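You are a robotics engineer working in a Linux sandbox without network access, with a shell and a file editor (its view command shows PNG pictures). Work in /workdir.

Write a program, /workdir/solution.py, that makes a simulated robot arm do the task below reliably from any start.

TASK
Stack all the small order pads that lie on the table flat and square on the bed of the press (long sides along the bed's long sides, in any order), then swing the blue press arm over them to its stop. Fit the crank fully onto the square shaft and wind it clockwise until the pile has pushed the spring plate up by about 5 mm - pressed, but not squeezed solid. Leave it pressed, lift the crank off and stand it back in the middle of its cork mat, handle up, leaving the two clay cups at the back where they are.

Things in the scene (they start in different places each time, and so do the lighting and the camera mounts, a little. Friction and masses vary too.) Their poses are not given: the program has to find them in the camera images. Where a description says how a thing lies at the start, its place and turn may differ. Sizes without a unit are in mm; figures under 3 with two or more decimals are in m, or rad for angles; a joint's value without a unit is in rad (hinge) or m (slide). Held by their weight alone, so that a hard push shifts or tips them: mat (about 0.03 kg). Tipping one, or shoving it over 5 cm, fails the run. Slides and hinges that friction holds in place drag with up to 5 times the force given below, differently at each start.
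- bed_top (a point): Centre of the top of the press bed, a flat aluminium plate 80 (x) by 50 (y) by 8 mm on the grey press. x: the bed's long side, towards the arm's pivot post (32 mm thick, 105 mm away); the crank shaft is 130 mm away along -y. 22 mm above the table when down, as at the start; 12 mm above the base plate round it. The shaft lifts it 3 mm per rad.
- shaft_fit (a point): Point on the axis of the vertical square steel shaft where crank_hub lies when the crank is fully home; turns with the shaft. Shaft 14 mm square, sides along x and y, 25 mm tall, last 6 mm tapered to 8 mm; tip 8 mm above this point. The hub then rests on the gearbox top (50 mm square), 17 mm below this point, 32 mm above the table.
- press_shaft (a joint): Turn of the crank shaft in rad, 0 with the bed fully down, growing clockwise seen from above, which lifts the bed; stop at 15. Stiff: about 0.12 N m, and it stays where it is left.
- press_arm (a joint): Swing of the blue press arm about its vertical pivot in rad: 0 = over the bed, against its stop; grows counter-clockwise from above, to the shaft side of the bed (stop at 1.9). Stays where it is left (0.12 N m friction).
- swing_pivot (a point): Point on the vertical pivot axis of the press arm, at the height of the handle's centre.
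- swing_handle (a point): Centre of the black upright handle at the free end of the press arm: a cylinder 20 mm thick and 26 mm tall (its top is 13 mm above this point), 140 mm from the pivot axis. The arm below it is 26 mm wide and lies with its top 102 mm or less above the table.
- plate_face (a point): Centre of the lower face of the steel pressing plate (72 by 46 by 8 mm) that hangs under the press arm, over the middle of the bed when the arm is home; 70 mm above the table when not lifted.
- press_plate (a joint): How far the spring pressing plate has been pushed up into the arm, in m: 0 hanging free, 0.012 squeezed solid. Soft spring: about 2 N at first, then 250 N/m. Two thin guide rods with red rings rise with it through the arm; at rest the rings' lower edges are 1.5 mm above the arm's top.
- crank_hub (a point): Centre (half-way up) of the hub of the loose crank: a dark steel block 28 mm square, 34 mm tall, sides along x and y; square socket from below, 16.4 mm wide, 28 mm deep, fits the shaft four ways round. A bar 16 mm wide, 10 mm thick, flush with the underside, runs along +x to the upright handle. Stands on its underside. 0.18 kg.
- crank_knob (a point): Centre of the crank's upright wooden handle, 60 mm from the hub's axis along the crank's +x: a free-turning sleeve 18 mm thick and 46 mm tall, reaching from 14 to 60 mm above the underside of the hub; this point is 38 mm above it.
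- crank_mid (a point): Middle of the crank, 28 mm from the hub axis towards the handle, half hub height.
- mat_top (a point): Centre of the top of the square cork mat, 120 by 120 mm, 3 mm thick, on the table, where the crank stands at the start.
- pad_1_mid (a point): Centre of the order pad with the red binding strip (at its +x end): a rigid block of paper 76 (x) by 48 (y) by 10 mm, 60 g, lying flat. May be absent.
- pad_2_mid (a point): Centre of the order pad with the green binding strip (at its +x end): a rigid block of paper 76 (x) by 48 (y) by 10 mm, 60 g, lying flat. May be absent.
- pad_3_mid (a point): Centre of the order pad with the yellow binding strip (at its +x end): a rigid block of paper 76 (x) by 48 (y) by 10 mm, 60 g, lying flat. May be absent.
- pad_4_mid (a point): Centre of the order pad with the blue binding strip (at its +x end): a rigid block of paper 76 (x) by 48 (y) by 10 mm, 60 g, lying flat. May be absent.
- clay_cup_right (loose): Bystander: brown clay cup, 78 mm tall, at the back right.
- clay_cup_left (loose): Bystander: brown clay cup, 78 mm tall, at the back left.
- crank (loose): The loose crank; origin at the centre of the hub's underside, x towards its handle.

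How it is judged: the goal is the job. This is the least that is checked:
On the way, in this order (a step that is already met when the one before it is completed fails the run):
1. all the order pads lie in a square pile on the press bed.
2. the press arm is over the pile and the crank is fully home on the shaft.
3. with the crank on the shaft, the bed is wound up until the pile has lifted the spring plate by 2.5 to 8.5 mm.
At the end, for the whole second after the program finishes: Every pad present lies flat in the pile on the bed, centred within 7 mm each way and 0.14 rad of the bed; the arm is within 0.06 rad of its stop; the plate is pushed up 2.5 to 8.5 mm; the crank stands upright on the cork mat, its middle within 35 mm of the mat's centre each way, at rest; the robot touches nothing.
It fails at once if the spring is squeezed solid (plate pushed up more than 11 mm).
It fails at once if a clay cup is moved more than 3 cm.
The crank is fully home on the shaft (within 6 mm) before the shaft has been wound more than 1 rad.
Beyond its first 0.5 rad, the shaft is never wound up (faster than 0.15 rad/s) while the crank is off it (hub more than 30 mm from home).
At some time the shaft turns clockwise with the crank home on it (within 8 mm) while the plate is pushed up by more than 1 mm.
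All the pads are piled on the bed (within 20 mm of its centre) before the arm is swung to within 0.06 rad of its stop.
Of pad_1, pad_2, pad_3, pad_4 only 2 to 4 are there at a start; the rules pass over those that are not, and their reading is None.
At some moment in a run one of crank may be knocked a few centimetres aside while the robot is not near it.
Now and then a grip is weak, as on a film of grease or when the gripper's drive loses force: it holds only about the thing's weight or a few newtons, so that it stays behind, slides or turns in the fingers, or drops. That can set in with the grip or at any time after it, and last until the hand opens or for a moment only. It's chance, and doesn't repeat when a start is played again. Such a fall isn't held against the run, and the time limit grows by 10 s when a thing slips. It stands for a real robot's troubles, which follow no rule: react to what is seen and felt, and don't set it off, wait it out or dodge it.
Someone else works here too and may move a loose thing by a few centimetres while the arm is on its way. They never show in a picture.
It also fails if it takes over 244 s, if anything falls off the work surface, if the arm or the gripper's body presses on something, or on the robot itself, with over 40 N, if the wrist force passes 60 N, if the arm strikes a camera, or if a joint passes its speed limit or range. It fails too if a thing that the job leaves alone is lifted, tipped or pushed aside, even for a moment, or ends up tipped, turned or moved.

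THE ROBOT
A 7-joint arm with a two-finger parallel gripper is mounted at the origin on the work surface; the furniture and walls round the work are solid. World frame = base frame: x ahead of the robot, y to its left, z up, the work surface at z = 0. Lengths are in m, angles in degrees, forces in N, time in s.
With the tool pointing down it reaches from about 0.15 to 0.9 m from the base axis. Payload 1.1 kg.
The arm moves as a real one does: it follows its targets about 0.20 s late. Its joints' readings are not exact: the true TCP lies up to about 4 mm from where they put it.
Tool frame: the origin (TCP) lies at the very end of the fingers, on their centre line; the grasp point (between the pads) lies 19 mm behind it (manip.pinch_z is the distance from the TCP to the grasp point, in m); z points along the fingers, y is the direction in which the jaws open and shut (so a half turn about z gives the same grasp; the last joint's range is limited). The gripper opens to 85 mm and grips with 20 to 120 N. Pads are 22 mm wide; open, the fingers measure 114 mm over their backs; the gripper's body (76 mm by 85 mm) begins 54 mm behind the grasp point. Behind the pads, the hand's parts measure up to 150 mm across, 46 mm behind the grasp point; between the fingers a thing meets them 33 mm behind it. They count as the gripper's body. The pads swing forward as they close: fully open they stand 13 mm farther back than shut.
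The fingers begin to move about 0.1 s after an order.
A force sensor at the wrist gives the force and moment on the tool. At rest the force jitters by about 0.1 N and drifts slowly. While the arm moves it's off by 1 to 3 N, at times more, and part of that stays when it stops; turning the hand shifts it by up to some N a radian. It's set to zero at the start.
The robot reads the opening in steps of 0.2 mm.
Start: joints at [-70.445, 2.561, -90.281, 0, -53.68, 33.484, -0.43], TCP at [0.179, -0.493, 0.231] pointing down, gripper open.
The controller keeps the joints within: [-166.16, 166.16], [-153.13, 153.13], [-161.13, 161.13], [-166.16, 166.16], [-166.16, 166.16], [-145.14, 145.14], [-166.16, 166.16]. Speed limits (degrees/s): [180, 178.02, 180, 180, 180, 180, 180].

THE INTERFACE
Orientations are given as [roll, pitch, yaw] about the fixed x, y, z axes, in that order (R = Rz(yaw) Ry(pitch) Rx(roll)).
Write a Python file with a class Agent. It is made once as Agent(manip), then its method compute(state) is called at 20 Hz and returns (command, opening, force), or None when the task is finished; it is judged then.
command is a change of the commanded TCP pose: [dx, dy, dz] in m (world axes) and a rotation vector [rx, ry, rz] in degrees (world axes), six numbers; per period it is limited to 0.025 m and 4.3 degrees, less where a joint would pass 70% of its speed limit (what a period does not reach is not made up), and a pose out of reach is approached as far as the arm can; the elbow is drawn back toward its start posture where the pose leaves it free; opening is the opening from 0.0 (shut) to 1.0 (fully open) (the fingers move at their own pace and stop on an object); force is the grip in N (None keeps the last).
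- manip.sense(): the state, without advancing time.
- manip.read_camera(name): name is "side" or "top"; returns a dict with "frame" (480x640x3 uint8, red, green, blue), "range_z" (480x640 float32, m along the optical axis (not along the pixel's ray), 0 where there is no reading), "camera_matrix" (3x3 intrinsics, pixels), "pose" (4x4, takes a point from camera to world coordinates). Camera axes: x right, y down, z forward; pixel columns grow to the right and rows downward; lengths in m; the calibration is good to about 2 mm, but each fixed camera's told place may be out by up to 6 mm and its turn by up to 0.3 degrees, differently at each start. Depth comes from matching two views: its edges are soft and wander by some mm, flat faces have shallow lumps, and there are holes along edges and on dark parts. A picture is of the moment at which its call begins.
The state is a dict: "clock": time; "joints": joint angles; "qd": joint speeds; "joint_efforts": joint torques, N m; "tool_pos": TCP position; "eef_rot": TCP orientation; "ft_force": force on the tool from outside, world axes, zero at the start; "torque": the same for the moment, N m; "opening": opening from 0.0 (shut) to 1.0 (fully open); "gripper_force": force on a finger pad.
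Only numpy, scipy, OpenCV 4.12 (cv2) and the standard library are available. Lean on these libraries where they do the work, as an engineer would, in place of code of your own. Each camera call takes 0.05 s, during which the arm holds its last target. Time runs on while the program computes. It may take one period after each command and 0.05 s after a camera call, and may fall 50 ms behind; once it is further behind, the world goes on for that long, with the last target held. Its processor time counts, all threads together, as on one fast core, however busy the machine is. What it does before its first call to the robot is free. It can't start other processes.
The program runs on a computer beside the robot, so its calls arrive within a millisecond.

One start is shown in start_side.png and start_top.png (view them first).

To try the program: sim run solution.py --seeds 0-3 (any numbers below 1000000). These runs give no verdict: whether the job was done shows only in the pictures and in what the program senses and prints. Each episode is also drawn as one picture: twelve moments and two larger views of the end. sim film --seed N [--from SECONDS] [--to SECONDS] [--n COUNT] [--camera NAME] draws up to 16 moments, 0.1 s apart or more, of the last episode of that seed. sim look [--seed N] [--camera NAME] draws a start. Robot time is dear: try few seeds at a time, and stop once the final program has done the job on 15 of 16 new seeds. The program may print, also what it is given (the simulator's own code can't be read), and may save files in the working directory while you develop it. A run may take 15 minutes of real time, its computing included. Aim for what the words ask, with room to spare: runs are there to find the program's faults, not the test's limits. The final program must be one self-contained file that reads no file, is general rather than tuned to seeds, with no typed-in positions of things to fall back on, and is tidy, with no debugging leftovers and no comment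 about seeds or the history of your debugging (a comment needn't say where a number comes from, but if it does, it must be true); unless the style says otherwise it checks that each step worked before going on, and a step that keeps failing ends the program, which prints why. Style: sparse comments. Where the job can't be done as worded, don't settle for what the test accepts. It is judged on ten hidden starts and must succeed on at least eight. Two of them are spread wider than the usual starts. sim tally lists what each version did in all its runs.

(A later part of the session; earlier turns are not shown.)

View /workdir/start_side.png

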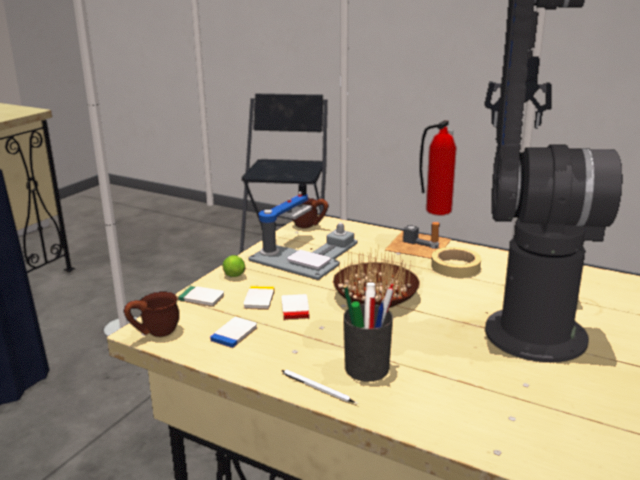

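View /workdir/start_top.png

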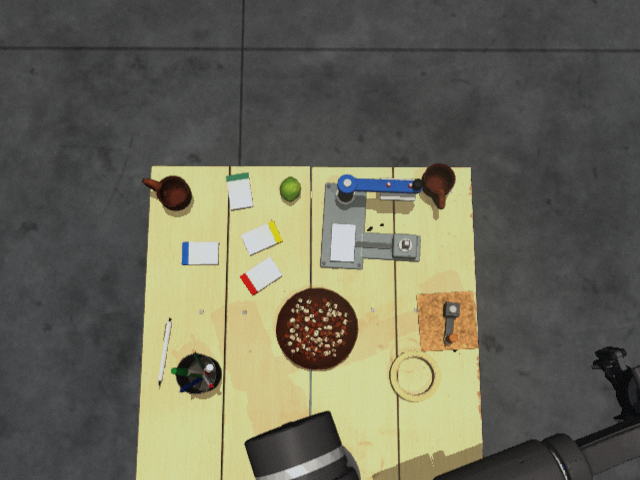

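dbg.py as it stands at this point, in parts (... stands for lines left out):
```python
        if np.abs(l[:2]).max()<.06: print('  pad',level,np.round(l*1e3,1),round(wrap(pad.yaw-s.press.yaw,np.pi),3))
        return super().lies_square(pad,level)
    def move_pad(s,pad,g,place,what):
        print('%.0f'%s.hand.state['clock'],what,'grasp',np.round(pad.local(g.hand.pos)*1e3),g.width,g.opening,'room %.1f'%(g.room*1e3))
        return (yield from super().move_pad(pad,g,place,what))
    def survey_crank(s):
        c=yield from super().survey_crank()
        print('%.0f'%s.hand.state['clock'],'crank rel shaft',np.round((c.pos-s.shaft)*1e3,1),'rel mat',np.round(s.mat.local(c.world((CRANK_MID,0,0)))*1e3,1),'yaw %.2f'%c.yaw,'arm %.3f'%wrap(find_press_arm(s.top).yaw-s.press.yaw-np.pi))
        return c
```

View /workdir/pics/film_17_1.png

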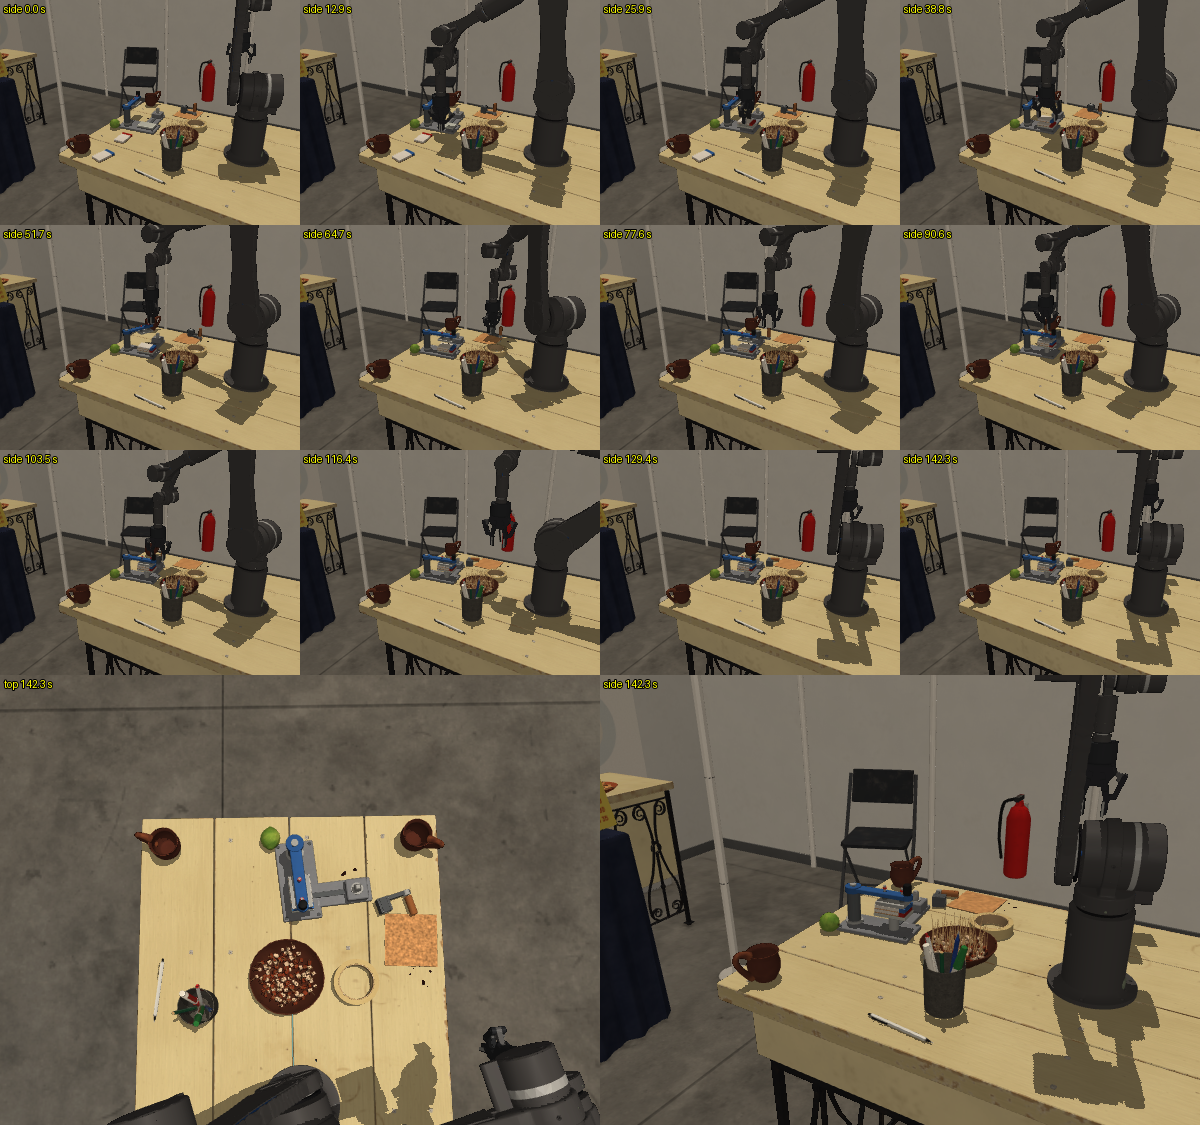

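```bash
cd /workdir; cat > e2.py <<'E'
import numpy as np
from scipy.spatial.transform import Rotation as R
class Agent:
    def __init__(s,m): s.job=s.run()
    def compute(s,st): s.s=st; return next(s.job,None)
    def rot(s,y,l): return R.from_euler('xyz',[np.pi,l,y])
    def move(s,p,y,l,T):
        p0,y0,l0=s.p,s.y,s.l;n=int(T/.05)
        for i in range(1,n+11):
            t=min(i/n,1);k=t*t*(3-2*t);P=p0+(np.array(p)-p0)*k;Y=y0+(y-y0)*k;L=l0+(l-l0)*k
            d=np.r_[P-s.p,(s.rot(Y,L)*s.rot(s.y,s.l).inv()).as_rotvec(degrees=True)];s.p,s.y,s.l=P,Y,L
            yield d,.5,20
        print('%.2f %.2f'%(y,l),np.round((s.s['tool_pos']-s.p)*1e3,1),np.round((R.from_euler('xyz',s.s['eef_rot'],degrees=True)*s.rot(y,l).inv()).as_rotvec(degrees=True),1),s.s['joints'].round(),s.s['ft_force'].round(1))
    def run(s):
        s.p=s.s['tool_pos'].copy();s.y=np.radians(s.s['eef_rot'][2]);s.l=0
        p=[.38,-.24,.14]
        yield from s.move([.38,-.24,.2],-.56,0,2)
        for y in(-.56,.22,1.0):
            yield from s.move(p,y,0,1.5)
            yield from s.move(p,y,.785,2)
            yield from s.move(p,y,-.785,4)
            yield from s.move(p,y,0,2)
E
sim run e2.py --seeds 1
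cat > v.py <<'E'
import pickle,glob
from p1 import *
f=sorted(glob.glob('logs/4584_-3_11*top.sh'))[0];v=View(pickle.load(open(f,'rb')))
u,r=v.project(np.array([.42,-.19,0])).astype(int);sl=np.s_[r-50:r+50,u-50:u+50]
h=cv2.applyColorMap(np.clip(np.nan_to_num(v.height)/.06*255,0,255).astype(np.uint8),cv2.COLORMAP_TURBO)
cv2.imwrite('m.png',np.hstack([cv2.resize(x[sl],None,fx=8,fy=8,interpolation=0) for x in(v.rgb[...,::-1].astype(np.uint8),h)]))
E
python3 v.py
```

View /workdir/m.png

```text
seed 1: ran (38.3 s)
  peaks (forces smoothed over 0.04 s; joint_speed as a share of its limit): {'wrist_N': 0.47, 'joint_speed': 0.27}
  printed:
    -0.56 0.00 [-0.5 -0.4  0.3] [ 0.   0.1 -0. ] [ -33.   -7. -103.    0.  -56.   28.   -1.] [0.1 0.3 0.1]
    -0.56 0.00 [ 0.2 -0.4  0.8] [ 0. -0. -0.] [ -33.   -4. -107.    0.  -53.   24.   -1.] [0.2 0.5 0.4]
    -0.56 0.79 [-0.  -0.3  1. ] [ 0. -0. -0.] [-33.  33. -73.  -0. -60.  59.  -0.] [ 0.3  0.4 -0.3]
    -0.56 -0.79 [ 0.2 -0.5  0.8] [-0.  0.  0.] [ -35.  -42. -145.    4.  -42.  -11.   -5.] [0.  0.4 0.1]
    -0.56 0.00 [ 0.1 -0.3  0.9] [-0. -0.  0.] [ -33.   -4. -107.    0.  -52.   24.   -1.] [ 0.3  0.4 -0. ]
    0.22 0.00 [ 0.  -0.4  0.7] [ 0.  0. -0.] [ -33.   -4. -107.   -0.  -53.   24.  -45.] [-0.1  0.5 -0.2]
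    0.22 0.79 [ 0.1 -0.4  1. ] [-0. -0. -0.] [-15.  28. -82. -20. -59.  51. -28.] [ 0.1  0.4 -0.1]
    0.22 -0.79 [0.1 0.7 0.6] [0.1 0.  0.1] [ -74.  -16. -132.   49.  -51.   18. -107.] [-0.2  0.4  0.4]
    0.22 0.00 [-0.7 -0.   0.7] [ 0.1  0.1 -0. ] [ -33.   -4. -107.    0.  -54.   23.  -45.] [ 0.1  0.4 -0.2]
    1.00 0.00 [ 0.5 -0.7  0.5] [ 0.  0. -0.] [ -33.   -4. -107.   -0.  -53.   24.  -90.] [-0.4  0.7  0.1]
    1.00 0.79 [-0.  -0.5  0.9] [-0. -0. -0.] [   0.   12. -105.  -36.  -57.   35.  -49.] [ 0.1  0.8 -0.5]
    1.00 -0.79 [ 0.1 -0.3  0.8] [-0.  0.  0.] [ -66.   11. -104.   36.  -58.   35. -131.] [0.1 0.5 0.3]
    1.00 0.00 [ 0.3 -0.7  1. ] [-0.  -0.1 -0. ] [ -33.   -4. -107.    0.  -53.   23.  -90.] [-0.3  0.4  0. ]
seed 1 drawn, picture: /workdir/pics/film_18_1.png
1 run
```

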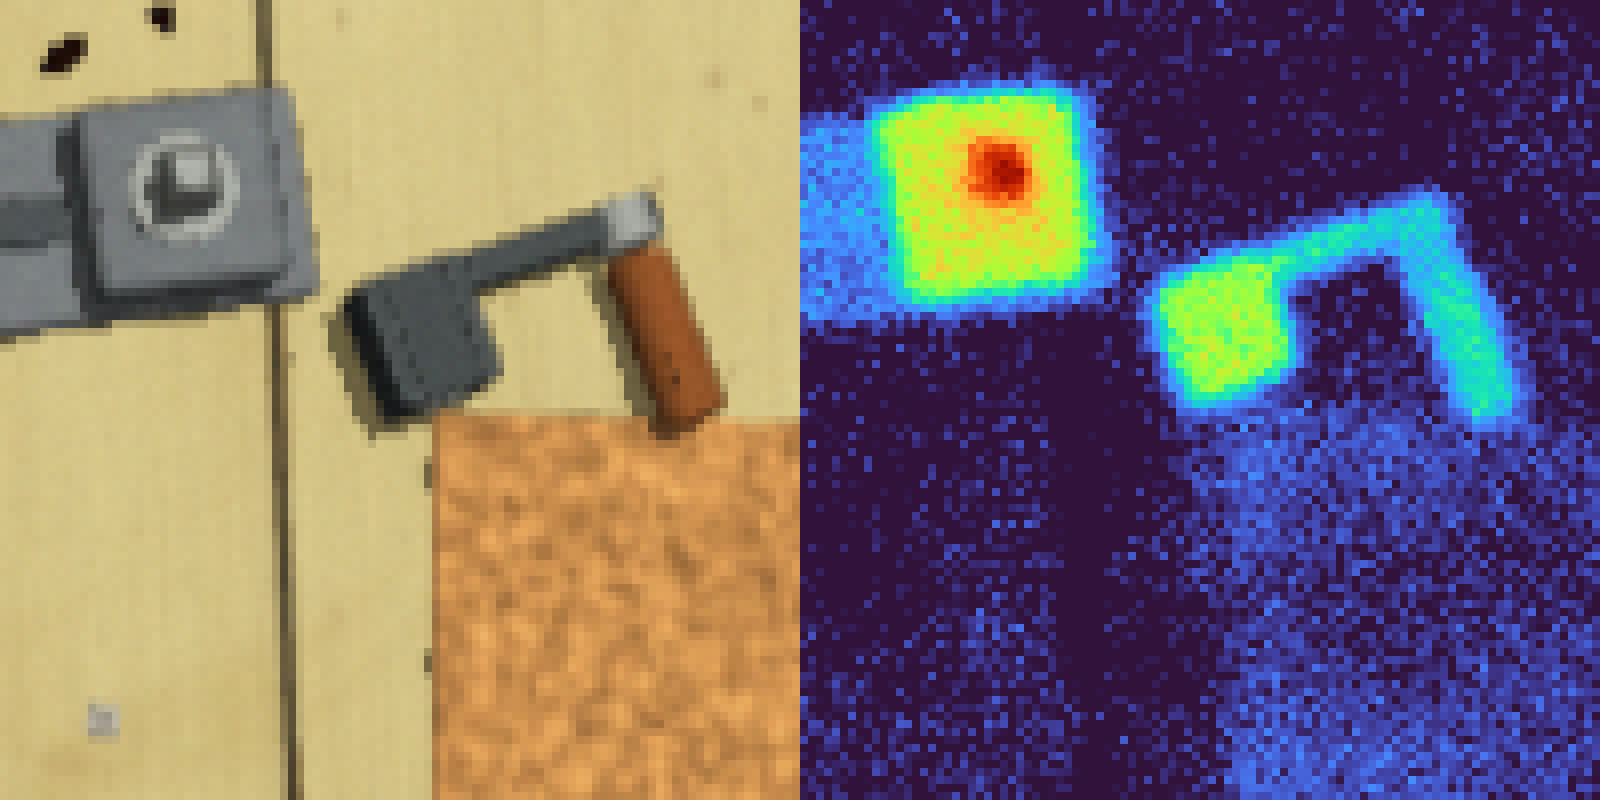

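```bash
cd /workdir; python3 - <<'E'
s=open('p1.py').read()
s=s[:s.index('def find_rings')]
s=s.replace("PAD_TIP_GAP, HUB_TIP_GAP = 2 * MM, 7 * MM\n","""PAD_TIP_GAP, HUB_TIP_GAP = 2 * MM, 18 * MM  # fingertips above the underside of what they hold
HUB_OPENING = 40 * MM
""")
s=s.replace('''STRIP_HUES = {''','''def find_fallen_crank(view):
    """A crank on its side: pose under the hub's socket (x the way the handle points) and the bar's side."""
    red, _, blue = cv2.split(view.rgb)
    dark = (view.hsv[..., 2] < 0.62 * np.median(view.hsv[np.abs(view.height) < 3 * MM, 2])) & (red < 1.4 * blue)
    hubs = dark & (view.height > 21 * MM) & (view.height < 48 * MM)
    hubs = cv2.erode(hubs.astype(np.uint8), np.ones((7, 7), np.uint8))
    wooden = ((red > 1.6 * blue) & (view.height > 10 * MM) & (view.height < 45 * MM)).astype(np.float32)
    dark = dark.astype(np.float32)
    best, found = 0.75, None
    for blob in blobs(hubs, 8):
        top = np.nanmedian(view.height[blob])
        centre = view.unproject(blob, top).mean(axis=0) - HUB_W * UP
        poses = [Pose(centre - HUB_H / 2 * heading(a), a) for a in np.radians(np.arange(0, 360, 3))]
        for side in (1, -1):
            bar, knob, gap = (np.array([p.world(points * (1, side, 1)) for p in poses]) for points in (
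                grid((3, 7), range(20, 47, 5), 19), grid(range(20, 56, 5), (57, 60, 63), 17),
                grid((22, 30), (28, 34, 40), 8)))
            score = 0.4 * view.sample(dark, bar).mean(axis=1) + 0.4 * view.sample(wooden, knob).mean(axis=1) \\
                + 0.2 * (view.sample(view.height, gap) < top - 14 * MM).mean(axis=1)
            if score.max() > best:
                best, found = score.max(), (poses[int(np.argmax(score))], side)
    if found is None:
        return None
    pose, side = found
    outline = np.vstack([rectangle(HUB_H, HUB_W, HUB_W, 0.0, (HUB_H / 2, 0.0)),
                         rectangle(10 * MM, 36 * MM, 19 * MM, 3 * MM, (5 * MM, side * 33 * MM)),
                         rectangle(46 * MM, KNOB_W, 9 * MM, centre=(37 * MM, side * CRANK_R))])
    return view.fit(pose, outline), side


STRIP_HUES = {''')
s+='''def find_rings(view, press):
    """Heights of the two red rings over the closed press, good for comparing with one another."""
    rods = press.world(grid((-22, 22), (0,), 104))
    redness = (view.rgb[..., 0] - view.rgb[..., 1:].max(axis=2)) / (view.rgb.max(axis=2) + 20)
    near = np.abs(press.local(view.cloud) - (ARM_Z + 8 * MM) * UP) < (50 * MM, 35 * MM, 22 * MM)
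    spots = [ndimage.center_of_mass(np.where(blob, redness - 0.2, 0))
             for blob in blobs((redness > 0.2) & near.all(axis=2), 2)[:2]]
    if len(spots) < 2:
        return None
    rows_per_m = np.mean(view.project(rods + MM * UP) - view.project(rods), axis=0)[1] / MM
    return np.array([row for row, _ in sorted(spots, key=lambda spot: spot[1])]) / rows_per_m


def has_moved(before, now, centre, floor):
    """Whether the camera now looks past much of what stood above the floor round the centre."""
    thing = (np.linalg.norm(before.cloud[..., :2] - centre[:2], axis=2) < 60 * MM) & (before.height > floor + 6 * MM)
    gone = now.height[thing] < before.height[thing] - 6 * MM
    return gone.sum() > max(0.1 * thing.sum(), 15)


# ---------------------------------------------------------------- planning

def tip_setback(width):
    """How far the fingertips stand behind the TCP at an opening."""
    return 56.9 * MM - np.sqrt((57.1 * MM) ** 2 - (width / 2 - 4.9 * MM) ** 2)


def hand_parts(width):
    """Boxes round the hand, open upwards: (bottom, half x, half y, middle y) in its upright frame."""
    half = width / 2
    return [(-3 * MM, FINGER_HALF, half + 15 * MM, 0.0), (38 * MM, 19 * MM, half + 33 * MM, 0.0),
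            (58 * MM, 19 * MM, min(half + 50 * MM, 75 * MM), 0.0), (70 * MM, 19 * MM, 73 * MM, 0.0),
            (68 * MM, 38 * MM, 43 * MM, 0.0)]


def level_gaps(local, part):
    """Signed level distance of points from a box."""
    _, half_x, half_y, middle = part
    outside = np.abs(local[:, :2] - (0.0, middle)) - (half_x, half_y)
    return np.linalg.norm(np.maximum(outside, 0), axis=1) + np.minimum(outside.max(axis=1), 0)


def clearance(points, hand, width):
    """Least level distance between the points and the hand come down from above."""
    local = hand.local(points)
    return min(level_gaps(local[local[:, 2] > part[0]], part).min(initial=0.1) for part in hand_parts(width))


class Surroundings:
    """What stands on the table, as last seen from above."""

    def __init__(self):
        self.cloud = self.points = None

    def update(self, view):
        cloud = view.cloud.copy()
        cloud[..., 2] = cv2.medianBlur(np.nan_to_num(view.height), 3)
        robot = cv2.dilate((view.height > 0.2).astype(np.uint8), np.ones((21, 21), np.uint8)) > 0
        cloud[robot] = np.nan if self.cloud is None else self.cloud[robot]
        self.cloud = cloud
        points = cloud[(cloud[..., 2] > 6 * MM) & (np.hypot(cloud[..., 0], cloud[..., 1]) > 0.15)]
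        # Depth rounds off rims and thin parts, so tall things are taken to be taller.
        points[:, 2] += np.clip(0.6 * (points[:, 2] - 30 * MM), 0.0, 18 * MM)
        self.points = points

    def near(self, centre, radius=0.16):
        return self.points[np.linalg.norm(self.points[:, :2] - centre[:2], axis=1) < radius]

    def forget(self, pose, part):
        self.points = self.points[level_gaps(pose.local(self.points), part) > 9 * MM]

    def travel_height(self, start, end, parts):
        """Lowest TCP height at which the boxes pass over everything from one pose to another."""
        count = int(max(span(start.pos, end.pos) / (20 * MM), abs(end.yaw - start.yaw) / 0.25)) + 2
        height = 0.0
        for pos, yaw in zip(np.linspace(start.pos, end.pos, count), np.linspace(start.yaw, end.yaw, count)):
            local = Pose(at_height(pos, 0.0), yaw).local(self.near(pos, 0.1))
            for part in parts:
                height = max(height, local[level_gaps(local, part) < 15 * MM, 2].max(initial=0.0) - part[0])
        return height + 12 * MM


def wrist_yaw(yaw, start, end=None, turn=0.0):
    """Of the two yaws that give one grasp, that which keeps the wrist nearest mid-range over a turn."""
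    end = start if end is None else end
    middle = (bearing(start) + bearing(end) - turn) / 2
    return middle + wrap(yaw - middle, np.pi)


@dataclass
class Grasp:
    hand: Pose
    width: float
    opening: float
    merit: float


def plan_pad_grasp(pad, others, surroundings, failed):
    """The grasp with most room, by preference across the middle of the pad's width."""
    points = surroundings.near(pad.pos)
    for known in (pad, *others):
        x, y, z = np.abs(known.local(points)).T
        points = points[(x > PAD_L / 2 + 7 * MM) | (y > PAD_W / 2 + 7 * MM) | (z > 2 * PAD_T)]
    beside = [p for p in others if p.pos[2] > pad.pos[2] - PAD_T / 2]
    points = np.vstack([points] + [p.world(rectangle(PAD_L, PAD_W, 0.0)[:, :3]) for p in beside])
    options = [(dx, 0.0, 0.0, PAD_W, opening, 0.15 * abs(dx) + 0.2 * (64 * MM - opening))
               for dx in np.arange(-18, 19, 6) * MM for opening in (64 * MM, 57 * MM)]
    options += [(0.0, dy, np.pi / 2, PAD_L, STROKE, 4 * MM + 0.15 * abs(dy)) for dy in (-8 * MM, 0.0, 8 * MM)]
    grasps = []
    for dx, dy, turn, width, opening, cost in options:
        hand = Pose(pad.world((dx, dy, PAD_TIP_GAP - PAD_T - tip_setback(width))), pad.yaw + turn)
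        cost += 8 * MM * sum(span(f.pos, hand.pos) < 10 * MM and abs(wrap(f.yaw - hand.yaw, np.pi)) < 0.1
                             for f in failed)
        grasps.append(Grasp(hand, width, opening, min(clearance(points, hand, opening), 10 * MM) - cost))
    return max(grasps, key=lambda g: g.merit)


def plan_knob_grip(shaft, crank_yaw, surroundings):
    """The grip on the crank's handle that leaves the hand most room all round the circle."""
    knob = shaft + CRANK_R * heading(crank_yaw)
    points = surroundings.near(shaft, 0.2)
    points = points[(points[:, 2] > 55 * MM) & (np.linalg.norm((points - shaft)[:, :2], axis=1) > 50 * MM)
                    & (np.linalg.norm((points - knob)[:, :2], axis=1) > 20 * MM)][::3]
    deep = GEARBOX_Z + KNOB_H - 24 * MM
    ring = [at_height(shaft + CRANK_R * heading(a), deep) for a in np.arange(0, 2 * np.pi, np.pi / 12)]
    room, yaw = max((min(clearance(points, Pose(p, yaw), KNOB_W) for p in ring), yaw)
                    for yaw in np.arange(4) * np.pi / 4)
    return Pose(at_height(knob, deep if room > 7 * MM else deep + 12 * MM), wrist_yaw(yaw, shaft))
'''
open('p1.py','w').write(s)
E
cat > p2.py <<'E'


# ------------------------------------------------------------------ motion

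def orientation(yaw, lean):
    return Rotation.from_euler("xyz", [np.pi, lean, yaw])


class Hand:
    """Motions of the gripper in the top camera's frame, as generators of commands."""

    def __init__(self, state):
        self.state = state
        self.offset = np.zeros(3)  # the arm's reading of a point minus the camera's
        self.bias = np.zeros(3)
        self.pos, self.yaw, self.lean = self.tcp, float(np.radians(state["eef_rot"][2])), 0.0
        self.opening, self.grip = STROKE, 20.0
        self.held = None  # width of the thing in the fingers
        self.airborne = False

    @property
    def tcp(self):
        return np.asarray(self.state["tool_pos"]) - self.offset

    @property
    def width(self):
        return self.state["opening"] * STROKE

    @property
    def force(self):
        return np.asarray(self.state["ft_force"]) - self.bias

    @property
    def firm(self):
        return self.state["gripper_force"] > 0.55 * self.grip

    def shift_frame(self, error):
        self.offset = self.offset + error
        self.pos = self.pos - error

    def step(self, pos, yaw=None, lean=None):
        """One period. A weak grip is given up only while the thing still has something under it."""
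        yaw, lean = self.yaw if yaw is None else yaw, self.lean if lean is None else lean
        turn = orientation(yaw, lean) * orientation(self.yaw, self.lean).inv()
        command = np.r_[pos - self.pos, turn.as_rotvec(degrees=True)]
        self.pos, self.yaw, self.lean = np.array(pos), yaw, lean
        was_firm = self.firm
        yield command, self.opening / STROKE, self.grip
        if self.held is not None and abs(self.width - self.held) > 5 * MM:
            self.held = None
            raise Setback("the thing slipped out of the fingers")
        if self.held is not None and not (self.airborne or self.firm or was_firm):
            raise Setback("the grip has gone weak")

    def wait(self, seconds):
        for _ in range(round(seconds / DT)):
            yield from self.step(self.pos)

    def tare(self):
        readings = []
        for _ in range(3):
            yield from self.step(self.pos)
            readings.append(self.state["ft_force"])
        self.bias = np.mean(readings, axis=0)

    def move(self, pos, yaw=None, lean=None, speed=0.35):
        start, angles = self.pos, np.array([self.yaw, self.lean])
        turns = np.array([self.yaw if yaw is None else yaw, self.lean if lean is None else lean]) - angles
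        distance, turn = np.linalg.norm(pos - start), np.hypot(turns[0], 2 * turns[1])
        ramp = min(0.4, max(np.sqrt(distance), np.sqrt(turn / 4), DT))
        count = int(np.ceil((max(distance / speed, turn / 1.3, ramp) + ramp) / DT))
        rates = np.minimum(np.minimum(np.arange(count) + 0.5, np.arange(count, 0, -1) - 0.5), ramp / DT)
        limit = np.linalg.norm(self.force) + 15
        for share in np.cumsum(rates) / rates.sum():
            yield from self.step(start + share * (pos - start), *(angles + share * turns))
            if np.linalg.norm(self.force) > limit:
                yield from self.step(self.tcp)
                raise Setback("the hand bumped into something")

    def rise(self, height):
        yield from self.move(self.pos + height * UP, speed=0.1)

    def settle(self):
        """Wait for the arm to arrive, and make up any part of the way that the controller dropped."""
        for _ in range(30):
            if np.linalg.norm(self.tcp - self.pos) < 1.3 * MM and np.abs(self.state["qd"]).max() < 2:
                break
            yield from self.step(self.pos)
        turn = orientation(self.yaw, self.lean) * Rotation.from_euler("xyz", self.state["eef_rot"], True).inv()
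        if np.linalg.norm(self.tcp - self.pos) > 3 * MM or turn.magnitude() > 0.02:
            if np.linalg.norm(self.force) > 8:
                raise Setback("the hand is held up")
            shortfall = np.r_[self.pos - self.tcp, turn.as_rotvec(degrees=True)]
            for _ in range(12):
                yield shortfall / 12, self.opening / STROKE, self.grip
            yield from self.wait(0.5)

    def creep(self, goal, speed, limit=4.0):
        """Move slowly to the goal; return where the hand touched something, or None."""
        distance = np.linalg.norm(goal - self.pos)
        direction = (goal - self.pos) / max(distance, 1e-9)
        for pos in (*np.linspace(self.pos, goal, int(np.ceil(distance / (speed * DT))) + 1)[1:], *[goal] * 6):
            yield from self.step(pos)
            if -self.force @ direction > limit:
                touch = self.tcp
                yield from self.step(self.pos + direction * ((touch - self.pos) @ direction - 0.5 * MM))
                return touch
        return None

    def give(self, slack=1.0):
        """One period's way along the force from outside."""
        force = self.force
        return np.clip(GIVE * (force - np.clip(force, -slack, slack)), -0.012, 0.012) * DT

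    def relax(self, seconds):
        for _ in range(round(seconds / DT)):
            yield from self.step(self.pos + self.give())

    def slide(self, goal_z, speed, limit):
        """Move up or down, yielding sideways; return whether the height was reached without sticking."""
        sign, stuck = np.sign(goal_z - self.tcp[2]), 0
        for _ in range(160):
            load = -sign * self.force[2]
            stuck += load > 0.6 * limit
            if sign * (goal_z - self.tcp[2]) <= 0 or stuck > 14:
                break
            rate = speed if load < 3 else np.clip(GIVE * (limit - load), -speed, speed)
            yield from self.step(self.pos + at_height(self.give(0.6), sign * rate * DT))
        return sign * (goal_z - self.tcp[2]) <= 0

    def close(self, width, grip, what):
        """Grip a thing of known width, taking a fresh hold if the grip feels weak."""
        start, opening = self.pos, self.opening
        for _ in range(3):
            self.opening, self.grip = 0.0, grip
            yield from self.wait(0.2)
            for _ in range(25):
                previous = self.width
                yield from self.step(self.pos + self.give(3.0))
                if abs(self.width - previous) < 0.3 * MM:
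                    break
            yield from self.relax(0.25)
            if abs(self.width - width) > 3.5 * MM:
                raise Setback(f"the fingers closed to {self.width / MM:.0f} mm on the {what}")
            if self.firm:
                self.held = self.width
                return
            print(f"{self.state['clock']:.0f} s: weak grip on the {what}, taking a fresh hold")
            yield from self.open(opening)
            yield from self.move(start)
        raise Setback(f"no firm grip on the {what}")

    def open(self, width):
        self.held, self.airborne, self.opening = None, False, min(width, STROKE)
        for _ in range(25):
            yield from self.step(self.pos)
            if abs(self.width - self.opening) < 1.5 * MM:
                break


# -------------------------------------------------------------------- task

class Agent:
    def __init__(self, manip):
        self.manip = manip
        self.job = self.run()
        self.surroundings = Surroundings()
        self.hand = self.top = self.side = self.press = self.mat = None
        self.refuge = None  # where the thing being carried can safely be set down
        self.homes, self.pile, self.failed_grasps = {}, [], []
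        self.crank_yaw = self.unwound_yaw = self.rings = None

    def compute(self, state):
        self.hand = self.hand or Hand(state)
        self.hand.state = state
        try:
            return next(self.job, None)
        except (Failure, Setback) as reason:
            print(f"Stopped at {state['clock']:.0f} s: {reason}")
            return None

    def run(self):
        self.photograph()
        self.press = find_press(self.top)
        self.homes = find_pads(self.top)
        self.mat = find_mat(self.top)
        if not self.homes:
            raise Failure("no pad is in sight")
        yield from self.repeat("feel for the press", self.calibrate, 3)
        yield from self.repeat("pile the pads", self.pile_pads, 13)
        yield from self.repeat("close the press", self.close_press, 5)
        yield from self.repeat("fit the crank", self.fit_crank, 7)
        yield from self.repeat("wind the press", self.wind_press, 7)
        yield from self.repeat("put the crank back", self.return_crank, 7)
        print(f"Done at {self.hand.state['clock']:.0f} s with {len(self.pile)} pads pressed")

    def repeat(self, name, step, tries):
        """Run a step until it finds its aim met, which it shows by returning True."""
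        reason = "its aim is still not met"
        for _ in range(tries):
            try:
                if (yield from step()):
                    return
            except Setback as setback:
                reason = setback
                print(f"{self.hand.state['clock']:.0f} s, {name}: {setback}")
                yield from self.back_off()
        raise Failure(f"could not {name}: {reason}")

    def back_off(self):
        """Set down whatever is held, let go and rise."""
        hand = self.hand
        carrying = hand.held is not None and self.refuge is not None
        hand.held = None
        yield from hand.step(at_height(hand.pos, hand.tcp[2]))
        yield from hand.relax(0.3)
        if carrying:
            with suppress(Setback):
                if span(hand.pos, self.refuge) > 8 * MM:
                    yield from hand.rise(25 * MM)
                    yield from hand.move(at_height(self.refuge, hand.pos[2]), speed=0.08)
                yield from hand.creep(at_height(hand.pos, self.refuge[2] - MM), 0.018)
        self.refuge = None
        if hand.opening < hand.width - MM:
            yield from hand.open(hand.width + 12 * MM)
        with suppress(Setback):
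            yield from hand.rise(30 * MM)

    def capture(self, name, count, earlier):
        return View([self.manip.read_camera(name) for _ in range(count)], earlier and earlier.pose)

    def photograph(self):
        self.top = self.capture("top", 3, self.top)
        self.side = self.capture("side", 2, self.side)
        self.surroundings.update(self.top)

    def look(self, lookout=0):
        """Draw the arm back out of the cameras' way and take new pictures."""
        hand, spot = self.hand, LOOKOUTS[lookout]
        if span(hand.pos, spot) > 5 * MM:
            yield from hand.move(at_height(hand.pos, max(hand.pos[2], 0.18)))
            yield from hand.move(hand.pos, lean=0.0)
            yield from hand.move(spot, np.clip(hand.yaw, bearing(spot) - 2, bearing(spot) + 2))
            yield from hand.wait(0.3)
        self.photograph()

    def travel(self, goal, yaw, load=None, speed=0.35):
        """Go up, across and down to the goal; the load is a box like the hand's own."""
        hand = self.hand
        parts = hand_parts(max(hand.opening, hand.width)) + ([load] if load else [])
        z = max(self.surroundings.travel_height(Pose(hand.pos, hand.yaw), Pose(goal, yaw), parts), goal[2])
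        if z > hand.pos[2]:
            yield from hand.move(at_height(hand.pos, z), speed=speed)
        yield from hand.move(at_height(goal, z), yaw, speed=speed)
        if z > goal[2]:
            yield from hand.move(goal, speed=speed)
        yield from hand.settle()

    def reach(self, target, opening, top, what, floor=None, lean=0.0):
        """Bring the open fingers down round a thing; given its floor, check that it has not moved."""
        hand = self.hand
        hand.opening = opening
        above = at_height(target.pos, top + 10 * MM)
        if lean:
            yield from self.travel(at_height(above, 0.14), target.yaw)
            yield from hand.move(above + 8 * MM * UP, lean=lean)
            yield from hand.settle()
        else:
            yield from self.travel(above, target.yaw)
        if floor is not None and has_moved(self.side, self.capture("side", 1, self.side), target.pos, floor):
            raise Setback(f"the {what} has been moved")
        yield from hand.tare()
        if (yield from hand.creep(target.pos, 0.022)) is not None:
            raise Setback(f"a finger met something beside the {what}")

    def lift(self, load):
        """Take a gripped thing off its support."""
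        hand = self.hand
        self.refuge = hand.pos
        self.surroundings.forget(Pose(hand.pos, hand.yaw), load)
        yield from hand.rise(12 * MM)
        hand.airborne = True

    def set_down(self, z, opening):
        """Lower the carried thing until it rests, at about TCP height z, and let go."""
        hand = self.hand
        self.refuge = at_height(hand.pos, z)
        yield from hand.tare()
        yield from hand.creep(self.refuge - 2.5 * MM * UP, 0.012, limit=3.0)
        yield from hand.wait(0.1)
        yield from self.let_go(opening)

    def let_go(self, opening):
        self.refuge = None
        yield from self.hand.open(opening)
        yield from self.hand.rise(25 * MM)

    def calibrate(self):
        """Touch the bed's top and side and the gearbox's front to bring camera and arm into one frame."""
        hand, press = self.hand, self.press
        hand.opening = 0.0
        spot = press.world((-15 * MM, 0.0, BED_Z))
        yield from self.travel(spot + 12 * MM * UP, wrist_yaw(press.yaw + np.pi / 2, spot, spot, -0.6))
        yield from hand.tare()
        touch = yield from hand.creep(spot - 10 * MM * UP, 0.012)
        if touch is None:
            raise Setback("the top of the bed was not felt")
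        hand.shift_frame((touch[2] - BED_Z) * UP)
        for face, normal in (((-15 * MM, 25 * MM, BED_Z), np.pi / 2), ((-25 * MM, SHAFT[1], GEARBOX_Z), np.pi)):
            outward = heading(press.yaw + normal)
            expected = press.world(face) + FINGER_HALF * outward - 7 * MM * UP
            start = expected + 17 * MM * outward
            yield from self.travel(start + 12 * MM * UP, hand.yaw + wrap(press.yaw + normal - hand.yaw - 0.5, np.pi) + 0.5)
            yield from hand.tare()
            if (yield from hand.creep(start, 0.022)) is not None:
                raise Setback("the fingers came down on the press instead of beside it")
            touch = yield from hand.creep(expected - 15 * MM * outward, 0.016, limit=2.5)
            if touch is None:
                raise Setback("the side of the press was not felt")
            hand.shift_frame(((touch - expected) @ outward) * outward)
            yield from hand.move(hand.pos + 4 * MM * outward)
        return True

    # Pads

    def lies_square(self, pad, level):
        x, y, z = self.press.local(pad.pos)
        return (max(abs(x), abs(y)) < 3.8 * MM and abs(wrap(pad.yaw - self.press.yaw, np.pi)) < 0.07
                and abs(z - BED_Z - (level + 1) * PAD_T) < 5 * MM)

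    def survey_pads(self):
        """Bring the record of the pile up to date; return the pads in sight."""
        for lookout in range(len(LOOKOUTS)):
            yield from self.look(lookout)
            pads = find_pads(self.top)
            self.homes = {**pads, **self.homes}
            for level, colour in enumerate(self.pile):
                if colour in pads and not self.lies_square(pads[colour], level):
                    del self.pile[level:]
                    break
            self.pile += [colour for colour, pad in pads.items()
                          if colour not in self.pile and self.lies_square(pad, len(self.pile))]
            missing = set(self.homes) - set(self.pile)
            if not missing or missing & set(pads):
                return pads
        raise Setback(f"the {missing.pop()} pad is not in sight")

    def pile_pads(self):
        pads = yield from self.survey_pads()
        loose = [colour for colour in pads if colour not in self.pile]
        if not loose:
            return True
        grasps = {colour: plan_pad_grasp(pads[colour], [p for c, p in pads.items() if c != colour],
                                         self.surroundings, self.failed_grasps) for colour in loose}
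        astray = [colour for colour in loose if span(pads[colour].pos, self.press.pos) < 85 * MM]
        colour = max(astray or loose, key=lambda c: (round(pads[c].pos[2] / PAD_T), grasps[c].merit))
        place = Pose(at_height(self.press.pos, BED_Z + (len(self.pile) + 1) * PAD_T), self.press.yaw)
        if len(astray) > 1:
            place = self.homes[colour]
        yield from self.move_pad(pads[colour], grasps[colour], place, f"{colour} pad")

    def move_pad(self, pad, grasp, place, what):
        hand = self.hand
        options = []
        for flip in (0.0, np.pi, -np.pi):
            turn = wrap(place.yaw - pad.yaw, np.pi) + flip
            yaw = wrist_yaw(grasp.hand.yaw, pad.pos, place.pos, turn)
            strain = max(abs(yaw - bearing(pad.pos)), abs(yaw + turn - bearing(place.pos)))
            options.append((abs(turn) + 10 * (strain > 2.6), turn, yaw))
        _, turn, yaw = min(options)
        self.failed_grasps.append(grasp.hand)
        yield from self.reach(Pose(grasp.hand.pos, yaw), grasp.opening, pad.pos[2], what, pad.pos[2] - PAD_T)
        yield from hand.close(grasp.width, 35.0, what)
        self.failed_grasps.pop()
        length = PAD_L + PAD_W - grasp.width + 2 * span(pad.pos, grasp.hand.pos)
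        load = (0.0, length / 2, grasp.width / 2, 0.0)
        goal = Pose(place.pos, pad.yaw + turn).world(pad.local(grasp.hand.pos))
        yield from self.lift(load)
        yield from self.travel(goal + 9 * MM * UP, yaw + turn, load, speed=0.25)
        yield from self.set_down(goal[2], grasp.width + 14 * MM)

    # Press arm

    def close_press(self):
        hand, press = self.hand, self.press
        yield from self.look()
        home = press.yaw + np.pi
        angle = wrap(find_press_arm(self.top).yaw - home)
        if abs(angle) < 0.03:
            return True
        pivot = press.world((*PIVOT, ARM_Z + 5 * MM))
        handle = pivot + ARM_R * heading(home + angle)
        yaw = wrist_yaw(home + angle, handle, press.pos, -angle)
        yield from self.reach(Pose(handle, yaw), 45 * MM, HANDLE_TOP_Z, "arm's handle")
        yield from hand.close(HANDLE_W, 25.0, "arm's handle")
        radius, yaw, rate, drag = span(hand.pos, pivot), yaw - angle, 0.0, []
        while angle > -0.1:
            load = -hand.force @ heading(home + angle - np.pi / 2)
            if angle > 0.08:
                drag.append(load)
            if load > (20 if angle > 0.08 else np.median(drag or [5.0]) + 6):
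                break
            rate = min(rate + 0.05, np.clip(2.5 * (angle - 0.06), 0.07, 0.55))
            angle -= rate * DT
            give = hand.give()
            radius += give @ heading(home + angle)
            pivot[2] = max(hand.pos[2] + give[2], ARM_Z + 4 * MM)
            yield from hand.step(pivot + radius * heading(home + angle), yaw + angle)
        yield from hand.step(hand.tcp)
        yield from hand.wait(0.2)
        yield from self.let_go(45 * MM)

    # Crank

    @property
    def shaft(self):
        return self.press.world((*SHAFT, GEARBOX_Z))

    def is_home(self, crank):
        return span(crank.pos, self.shaft) < 6 * MM and abs(crank.pos[2] - GEARBOX_Z) < 4 * MM

    def survey_crank(self):
        """Return the upright crank, or None after a move towards standing a fallen one up."""
        for lookout in range(len(LOOKOUTS)):
            yield from self.look(lookout)
            self.mat = find_mat(self.top) or self.mat
            if self.mat is None:
                continue
            crank = find_crank(self.top)
            if crank is not None:
                return crank
            fallen = find_fallen_crank(self.top)
            if fallen is not None:
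                yield from self.right_crank(*fallen)
                return None
        raise Setback("the mat is not in sight" if self.mat is None else
                      "the crank is not in sight, standing or on its side")

    def right_crank(self, pose, side):
        """Lay a fallen crank on the mat, where the hand has room to lean; from there, roll it upright."""
        hand, mat = self.hand, self.mat
        across = bearing(mat.pos) + np.pi / 2
        turn = wrap(across - pose.yaw, np.pi)
        hold = pose.world((24 * MM, 0.0, 0.0))
        middle = pose.world((24 * MM, side * CRANK_MID, 0.0))
        ready = span(middle, mat.pos) < 20 * MM and abs(turn) < 0.3
        yaw = wrist_yaw(pose.yaw, hold, mat.pos, turn)
        facing = np.sign(np.cos(yaw - pose.yaw))
        hold = at_height(hold, MAT_T + 13 * MM) if ready else hold + 9 * MM * UP
        yield from self.reach(Pose(hold, yaw), HUB_OPENING, pose.pos[2] + HUB_W, "fallen crank",
                              pose.pos[2] + 5 * MM, lean=ready * facing * np.pi / 4)
        yield from hand.close(HUB_W, 70.0, "fallen crank")
        load = (-12 * MM, 38 * MM, 42 * MM, facing * side * CRANK_MID)
        yield from self.lift(load)
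        goal = mat.pos - CRANK_MID * heading(pose.yaw + turn + side * np.pi / 2) + (24 if ready else 9) * MM * UP
        if ready:
            yield from hand.move(goal + 22 * MM * UP, yaw + turn)
            yield from hand.move(hand.pos, lean=-hand.lean)
            yield from hand.settle()
        else:
            yield from self.travel(goal + 15 * MM * UP, yaw + turn, load, speed=0.2)
        yield from self.set_down(goal[2] - 2 * MM, HUB_OPENING)

    def grip_hub(self, crank, goal, turn):
        """Grip the hub along the bar, so that the flat pads bear the handle's weight; return its box."""
        yaw = wrist_yaw(crank.yaw + np.pi / 2, crank.pos, goal, turn)
        floor = None if span(crank.pos, self.shaft) < 10 * MM else crank.pos[2] + 10 * MM
        yield from self.reach(Pose(crank.pos + HUB_TIP_GAP * UP, yaw), HUB_OPENING,
                              crank.pos[2] + KNOB_H - 4 * MM, "crank", floor)
        yield from self.hand.close(HUB_W, 70.0, "crank")
        return -HUB_TIP_GAP, HUB_W / 2, 42 * MM, np.sin(crank.yaw - yaw) * CRANK_MID

    def stand_on_mat(self, crank_yaw, load):
        goal = self.mat.pos - CRANK_MID * heading(crank_yaw) + HUB_TIP_GAP * UP
        self.refuge = goal
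        yield from self.travel(goal + 16 * MM * UP, self.hand.yaw, load, speed=0.2)
        yield from self.set_down(goal[2], HUB_OPENING)

    def fit_crank(self):
        hand, shaft = self.hand, self.shaft
        crank = yield from self.survey_crank()
        if crank is None:
            return False
        turn = wrap(self.press.yaw - crank.yaw, np.pi / 2)
        if self.is_home(crank):
            self.crank_yaw, self.unwound_yaw = crank.yaw, crank.yaw + turn
            self.rings = find_rings(self.side, self.press)
            return True
        if span(crank.pos, shaft) < 10 * MM or crank.pos[2] > MAT_T + 4 * MM:
            yield from self.take_to_mat(crank)
            return False
        load = yield from self.grip_hub(crank, shaft, turn)
        yield from self.lift(load)
        yield from self.travel(at_height(shaft, SHAFT_TIP_Z + HUB_TIP_GAP + 14 * MM), hand.yaw + turn, load, 0.2)
        yield from hand.tare()
        if (yield from self.lower_onto_shaft()):
            yield from self.let_go(HUB_OPENING)
        else:
            print(f"{hand.state['clock']:.0f} s: the crank does not go onto the shaft, taking a fresh hold")
            yield from self.stand_on_mat(crank.yaw + turn, load)
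        return False

    def lower_onto_shaft(self):
        """Let the taper guide the socket; if the hub lands on the tip, try a little to each side."""
        hand = self.hand
        centre, seated = Pose(hand.pos, hand.yaw), GEARBOX_Z + HUB_TIP_GAP
        for dx, dy in ((0, 0), (5, 0), (-5, 0), (0, 5), (0, -5)):
            yield from hand.move(at_height(centre.world((dx * MM, dy * MM, 0.0)), hand.pos[2]))
            yield from hand.slide(seated - 3 * MM, 0.014, 12.0)
            yield from hand.step(at_height(hand.pos, hand.tcp[2]))
            if hand.tcp[2] < seated + 14 * MM:
                return span(hand.tcp, self.shaft) < 12 * MM
            yield from hand.slide(max(hand.tcp[2], SHAFT_TIP_Z + HUB_TIP_GAP) + MM, 0.02, 20.0)
        return False

    def lift_off_shaft(self, load):
        hand = self.hand
        self.refuge = hand.pos
        self.surroundings.forget(Pose(hand.pos, hand.yaw), load)
        yield from hand.relax(0.3)
        for twist in (0.0, 0.06, -0.12):
            yield from hand.move(hand.pos, hand.yaw + twist)
            if (yield from hand.slide(SHAFT_TIP_Z + HUB_TIP_GAP - 6 * MM, 0.025, 20.0)):
                hand.airborne = True
                yield from hand.move(at_height(hand.pos, SHAFT_TIP_Z + HUB_TIP_GAP + 16 * MM), speed=0.06)
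                yield from hand.wait(0.15)
                return
        raise Setback("the crank sticks on the shaft")

    def take_to_mat(self, crank):
        load = yield from self.grip_hub(crank, self.mat.pos, 0.0)
        if span(crank.pos, self.shaft) < 10 * MM:
            yield from self.lift_off_shaft(load)
        else:
            yield from self.lift(load)
        yield from self.stand_on_mat(crank.yaw, load)

    def seen_lift(self):
        """How far the red rings have risen, or None unless both are seen and agree."""
        rings = find_rings(self.side, self.press)
        if rings is None or self.rings is None or np.ptp(rings - self.rings) > 1.5 * MM:
            return None
        return float(np.mean(rings - self.rings))

    def wind_press(self):
        """Count the turns that the pile's height calls for, then go by the rings."""
        crank = yield from self.survey_crank()
        if crank is None or span(crank.pos, self.shaft) > 10 * MM:
            raise Failure("the crank has left the shaft")
        self.crank_yaw += wrap(crank.yaw - self.crank_yaw)
        pile_top = BED_Z + len(self.pile) * PAD_T + (self.unwound_yaw - self.crank_yaw) * LIFT_PER_RAD
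        lift, seen = pile_top - PLATE_Z, self.seen_lift()
        if seen is not None and (seen > MM or lift > 3 * MM):
            lift = np.clip(seen, lift - 4 * MM, lift + 4 * MM)
        if abs(lift - WANTED_LIFT) < 1.2 * MM:
            print(f"Plate lift {(pile_top - PLATE_Z) / MM:.1f} mm by the turns, "
                  + ("rings not readable" if seen is None else f"{seen / MM:.1f} mm by the rings"))
            return True
        yield from self.turn_crank((WANTED_LIFT - lift) / LIFT_PER_RAD)

    def turn_crank(self, amount):
        """Turn the shaft clockwise by the amount and leave the crank in the middle of its play."""
        hand = self.hand
        grip = plan_knob_grip(self.shaft, self.crank_yaw, self.surroundings)
        yield from self.reach(grip, 40 * MM, GEARBOX_Z + KNOB_H, "crank's handle")
        yield from hand.close(KNOB_W, 60.0, "crank's handle")
        angle, end = self.crank_yaw, self.crank_yaw - amount
        centre = hand.pos - CRANK_R * heading(angle)
        for goal in (end - np.sign(amount) * BACKLASH, end):
            rate, sign = 0.0, np.sign(goal - angle)
            while sign * (goal - self.crank_yaw) > 0.015:
                if -hand.force @ heading(self.crank_yaw + sign * np.pi / 2) > 30 or sign * (angle - goal) > 0.3:
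                    raise Setback("the crank does not turn")
                rate = min(rate + 0.08, np.clip(2.5 * sign * (goal - angle), 0.12, 0.85))
                angle += sign * rate * DT
                give, outward = hand.give(1.5), heading(self.crank_yaw)
                centre = centre + (give @ outward) * outward + give[2] * UP
                yield from hand.step(centre + CRANK_R * heading(angle))
                self.crank_yaw += wrap(bearing(hand.tcp - centre) - self.crank_yaw)
        yield from hand.relax(0.2)
        yield from self.let_go(40 * MM)

    def return_crank(self):
        crank = yield from self.survey_crank()
        if crank is None:
            return False
        x, y, z = self.mat.local(crank.world((CRANK_MID, 0.0, 0.0)))
        if max(abs(x), abs(y)) < 12 * MM and abs(z) < 5 * MM:
            return True
        yield from self.take_to_mat(crank)
E
sed -i 's/^from dataclasses import dataclass/from contextlib import suppress\nfrom dataclasses import dataclass/' p1.py
sed -i "s/'room %.1f'%(g.room\*1e3)/'merit %.1f'%(g.merit*1e3)/; s/        print('%.0f'%s.hand.state\['clock'\],'crank rel/        if c: print('%.0f'%s.hand.state['clock'],'crank rel/" dbg.py
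cat > v.py <<'E'
import pickle,glob,time
from p1 import *
for f in sorted(glob.glob('logs/*top.sh')):
    v=View(pickle.load(open(f,'rb')));t=time.process_time();r=find_fallen_crank(v)
    if r: print(f,r,time.process_time()-t)
E
python3 v.py | head -20; mkdir -p keep; cp logs/4584_-3_11*top.sh keep/; rm logs/*; bash go.sh 0-3
```

```text
logs/4584_-3_110.3_top.sh (Pose(pos=array([ 0.45080403, -0.18627284,  0.00119548]), yaw=np.float64(3.463434654199661)), 1) 0.028749342000000233
logs/4584_-3_112.5_top.sh (Pose(pos=array([ 0.45066775, -0.1861022 ,  0.00229424]), yaw=np.float64(3.4624527226538877)), 1) 0.02825204300000017
logs/4584_-3_115.7_top.sh (Pose(pos=array([ 0.4506285 , -0.18608114,  0.00223476]), yaw=np.float64(3.4629341453116282)), 1) 0.028607008999999906
logs/4584_-3_117.9_top.sh (Pose(pos=array([ 0.45046316, -0.1858903 ,  0.00343203]), yaw=np.float64(3.4623037957238174)), 1) 0.029627928000000026
logs/4584_-3_121.1_top.sh (Pose(pos=array([ 0.45056504, -0.18602899,  0.00256911]), yaw=np.float64(3.463735175171122)), 1) 0.02814013400000004
logs/4584_-3_123.3_top.sh (Pose(pos=array([ 0.45066602, -0.18609977,  0.00209886]), yaw=np.float64(3.463399348004945)), 1) 0.02816160399999923
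logs/4584_-3_126.5_top.sh (Pose(pos=array([ 0.45065312, -0.18612343,  0.00204819]), yaw=np.float64(3.4639766682391735)), 1) 0.03335147900000024
logs/4584_-3_128.7_top.sh (Pose(pos=array([ 0.45062725, -0.18607429,  0.00243566]), yaw=np.float64(3.4625287836371412)), 1) 0.02772110599999955
logs/4584_-3_131.9_top.sh (Pose(pos=array([ 0.4504625 , -0.18590557,  0.00327699]), yaw=np.float64(3.4630136416344297)), 1) 0.029351965000000035
logs/4584_-3_134.1_top.sh (Pose(pos=array([ 0.45051566, -0.18595092,  0.00310597]), yaw=np.float64(3.462492039475672)), 1) 0.029321017000000005
logs/4584_-3_137.3_top.sh (Pose(pos=array([ 0.45058207, -0.18603589,  0.00252832]), yaw=np.float64(3.463224084085353)), 1) 0.03442339000000061
logs/4584_-3_139.5_top.sh (Pose(pos=array([ 0.45066738, -0.18610034,  0.00213817]), yaw=np.float64(3.463110785037316)), 1) 0.04073188599999966
seed 0: ran (60.92 s, 0.22 s of it while the program computed)
  peaks (forces smoothed over 0.04 s; joint_speed as a share of its limit): {'wrist_N': 28.21, 'joint_speed': 0.7}; upsets: ['crank knocked at 42.0 s']
  printed:
    18 s, feel for the press: the side of the press was not felt
    38 s, feel for the press: the side of the press was not felt
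    59 s, feel for the press: the side of the press was not felt
    Stopped at 60 s: could not feel for the press: the side of the press was not felt
    key 4786_-553 offset [-0.2 -1.3  2.7]
seed 1: stopped at 18.35 s: the force at the wrist passed 60 N (18.35 s, 0.15 s of it while the program computed)
  peaks (forces smoothed over 0.04 s; joint_speed as a share of its limit): {'wrist_N': 61.82, 'joint_speed': 0.7}
  printed:
    18 s, feel for the press: the side of the press was not felt
seed 2: stopped at 18.07 s: the force at the wrist passed 60 N (18.07 s, 0.27 s of it while the program computed)
  peaks (forces smoothed over 0.04 s; joint_speed as a share of its limit): {'wrist_N': 60.8, 'joint_speed': 0.7}; upsets: ['pad_1 was moved 19 mm at 7.9 s']
  printed:
    18 s, feel for the press: the side of the press was not felt
seed 3: ran (60.49 s, 0.29 s of it while the program computed)
  peaks (forces smoothed over 0.04 s; joint_speed as a share of its limit): {'wrist_N': 22.42, 'joint_speed': 0.7}; upsets: ['pad_1 was moved 25 mm at 3.1 s', 'crank knocked at 33.8 s']
  printed:
    17 s, feel for the press: the side of the press was not felt
    38 s, feel for the press: the side of the press was not felt
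    58 s, feel for the press: the side of the press was not felt
    Stopped at 59 s: could not feel for the press: the side of the press was not felt
    key 4243_-210 offset [-0.1  4.1  2.5]
seed 0 drawn, picture: /workdir/pics/film_22_0.png
seed 1 drawn, picture: /workdir/pics/film_22_1.png
seed 2 drawn, picture: /workdir/pics/film_22_2.png
seed 3 drawn, picture: /workdir/pics/film_22_3.png
4 run
```

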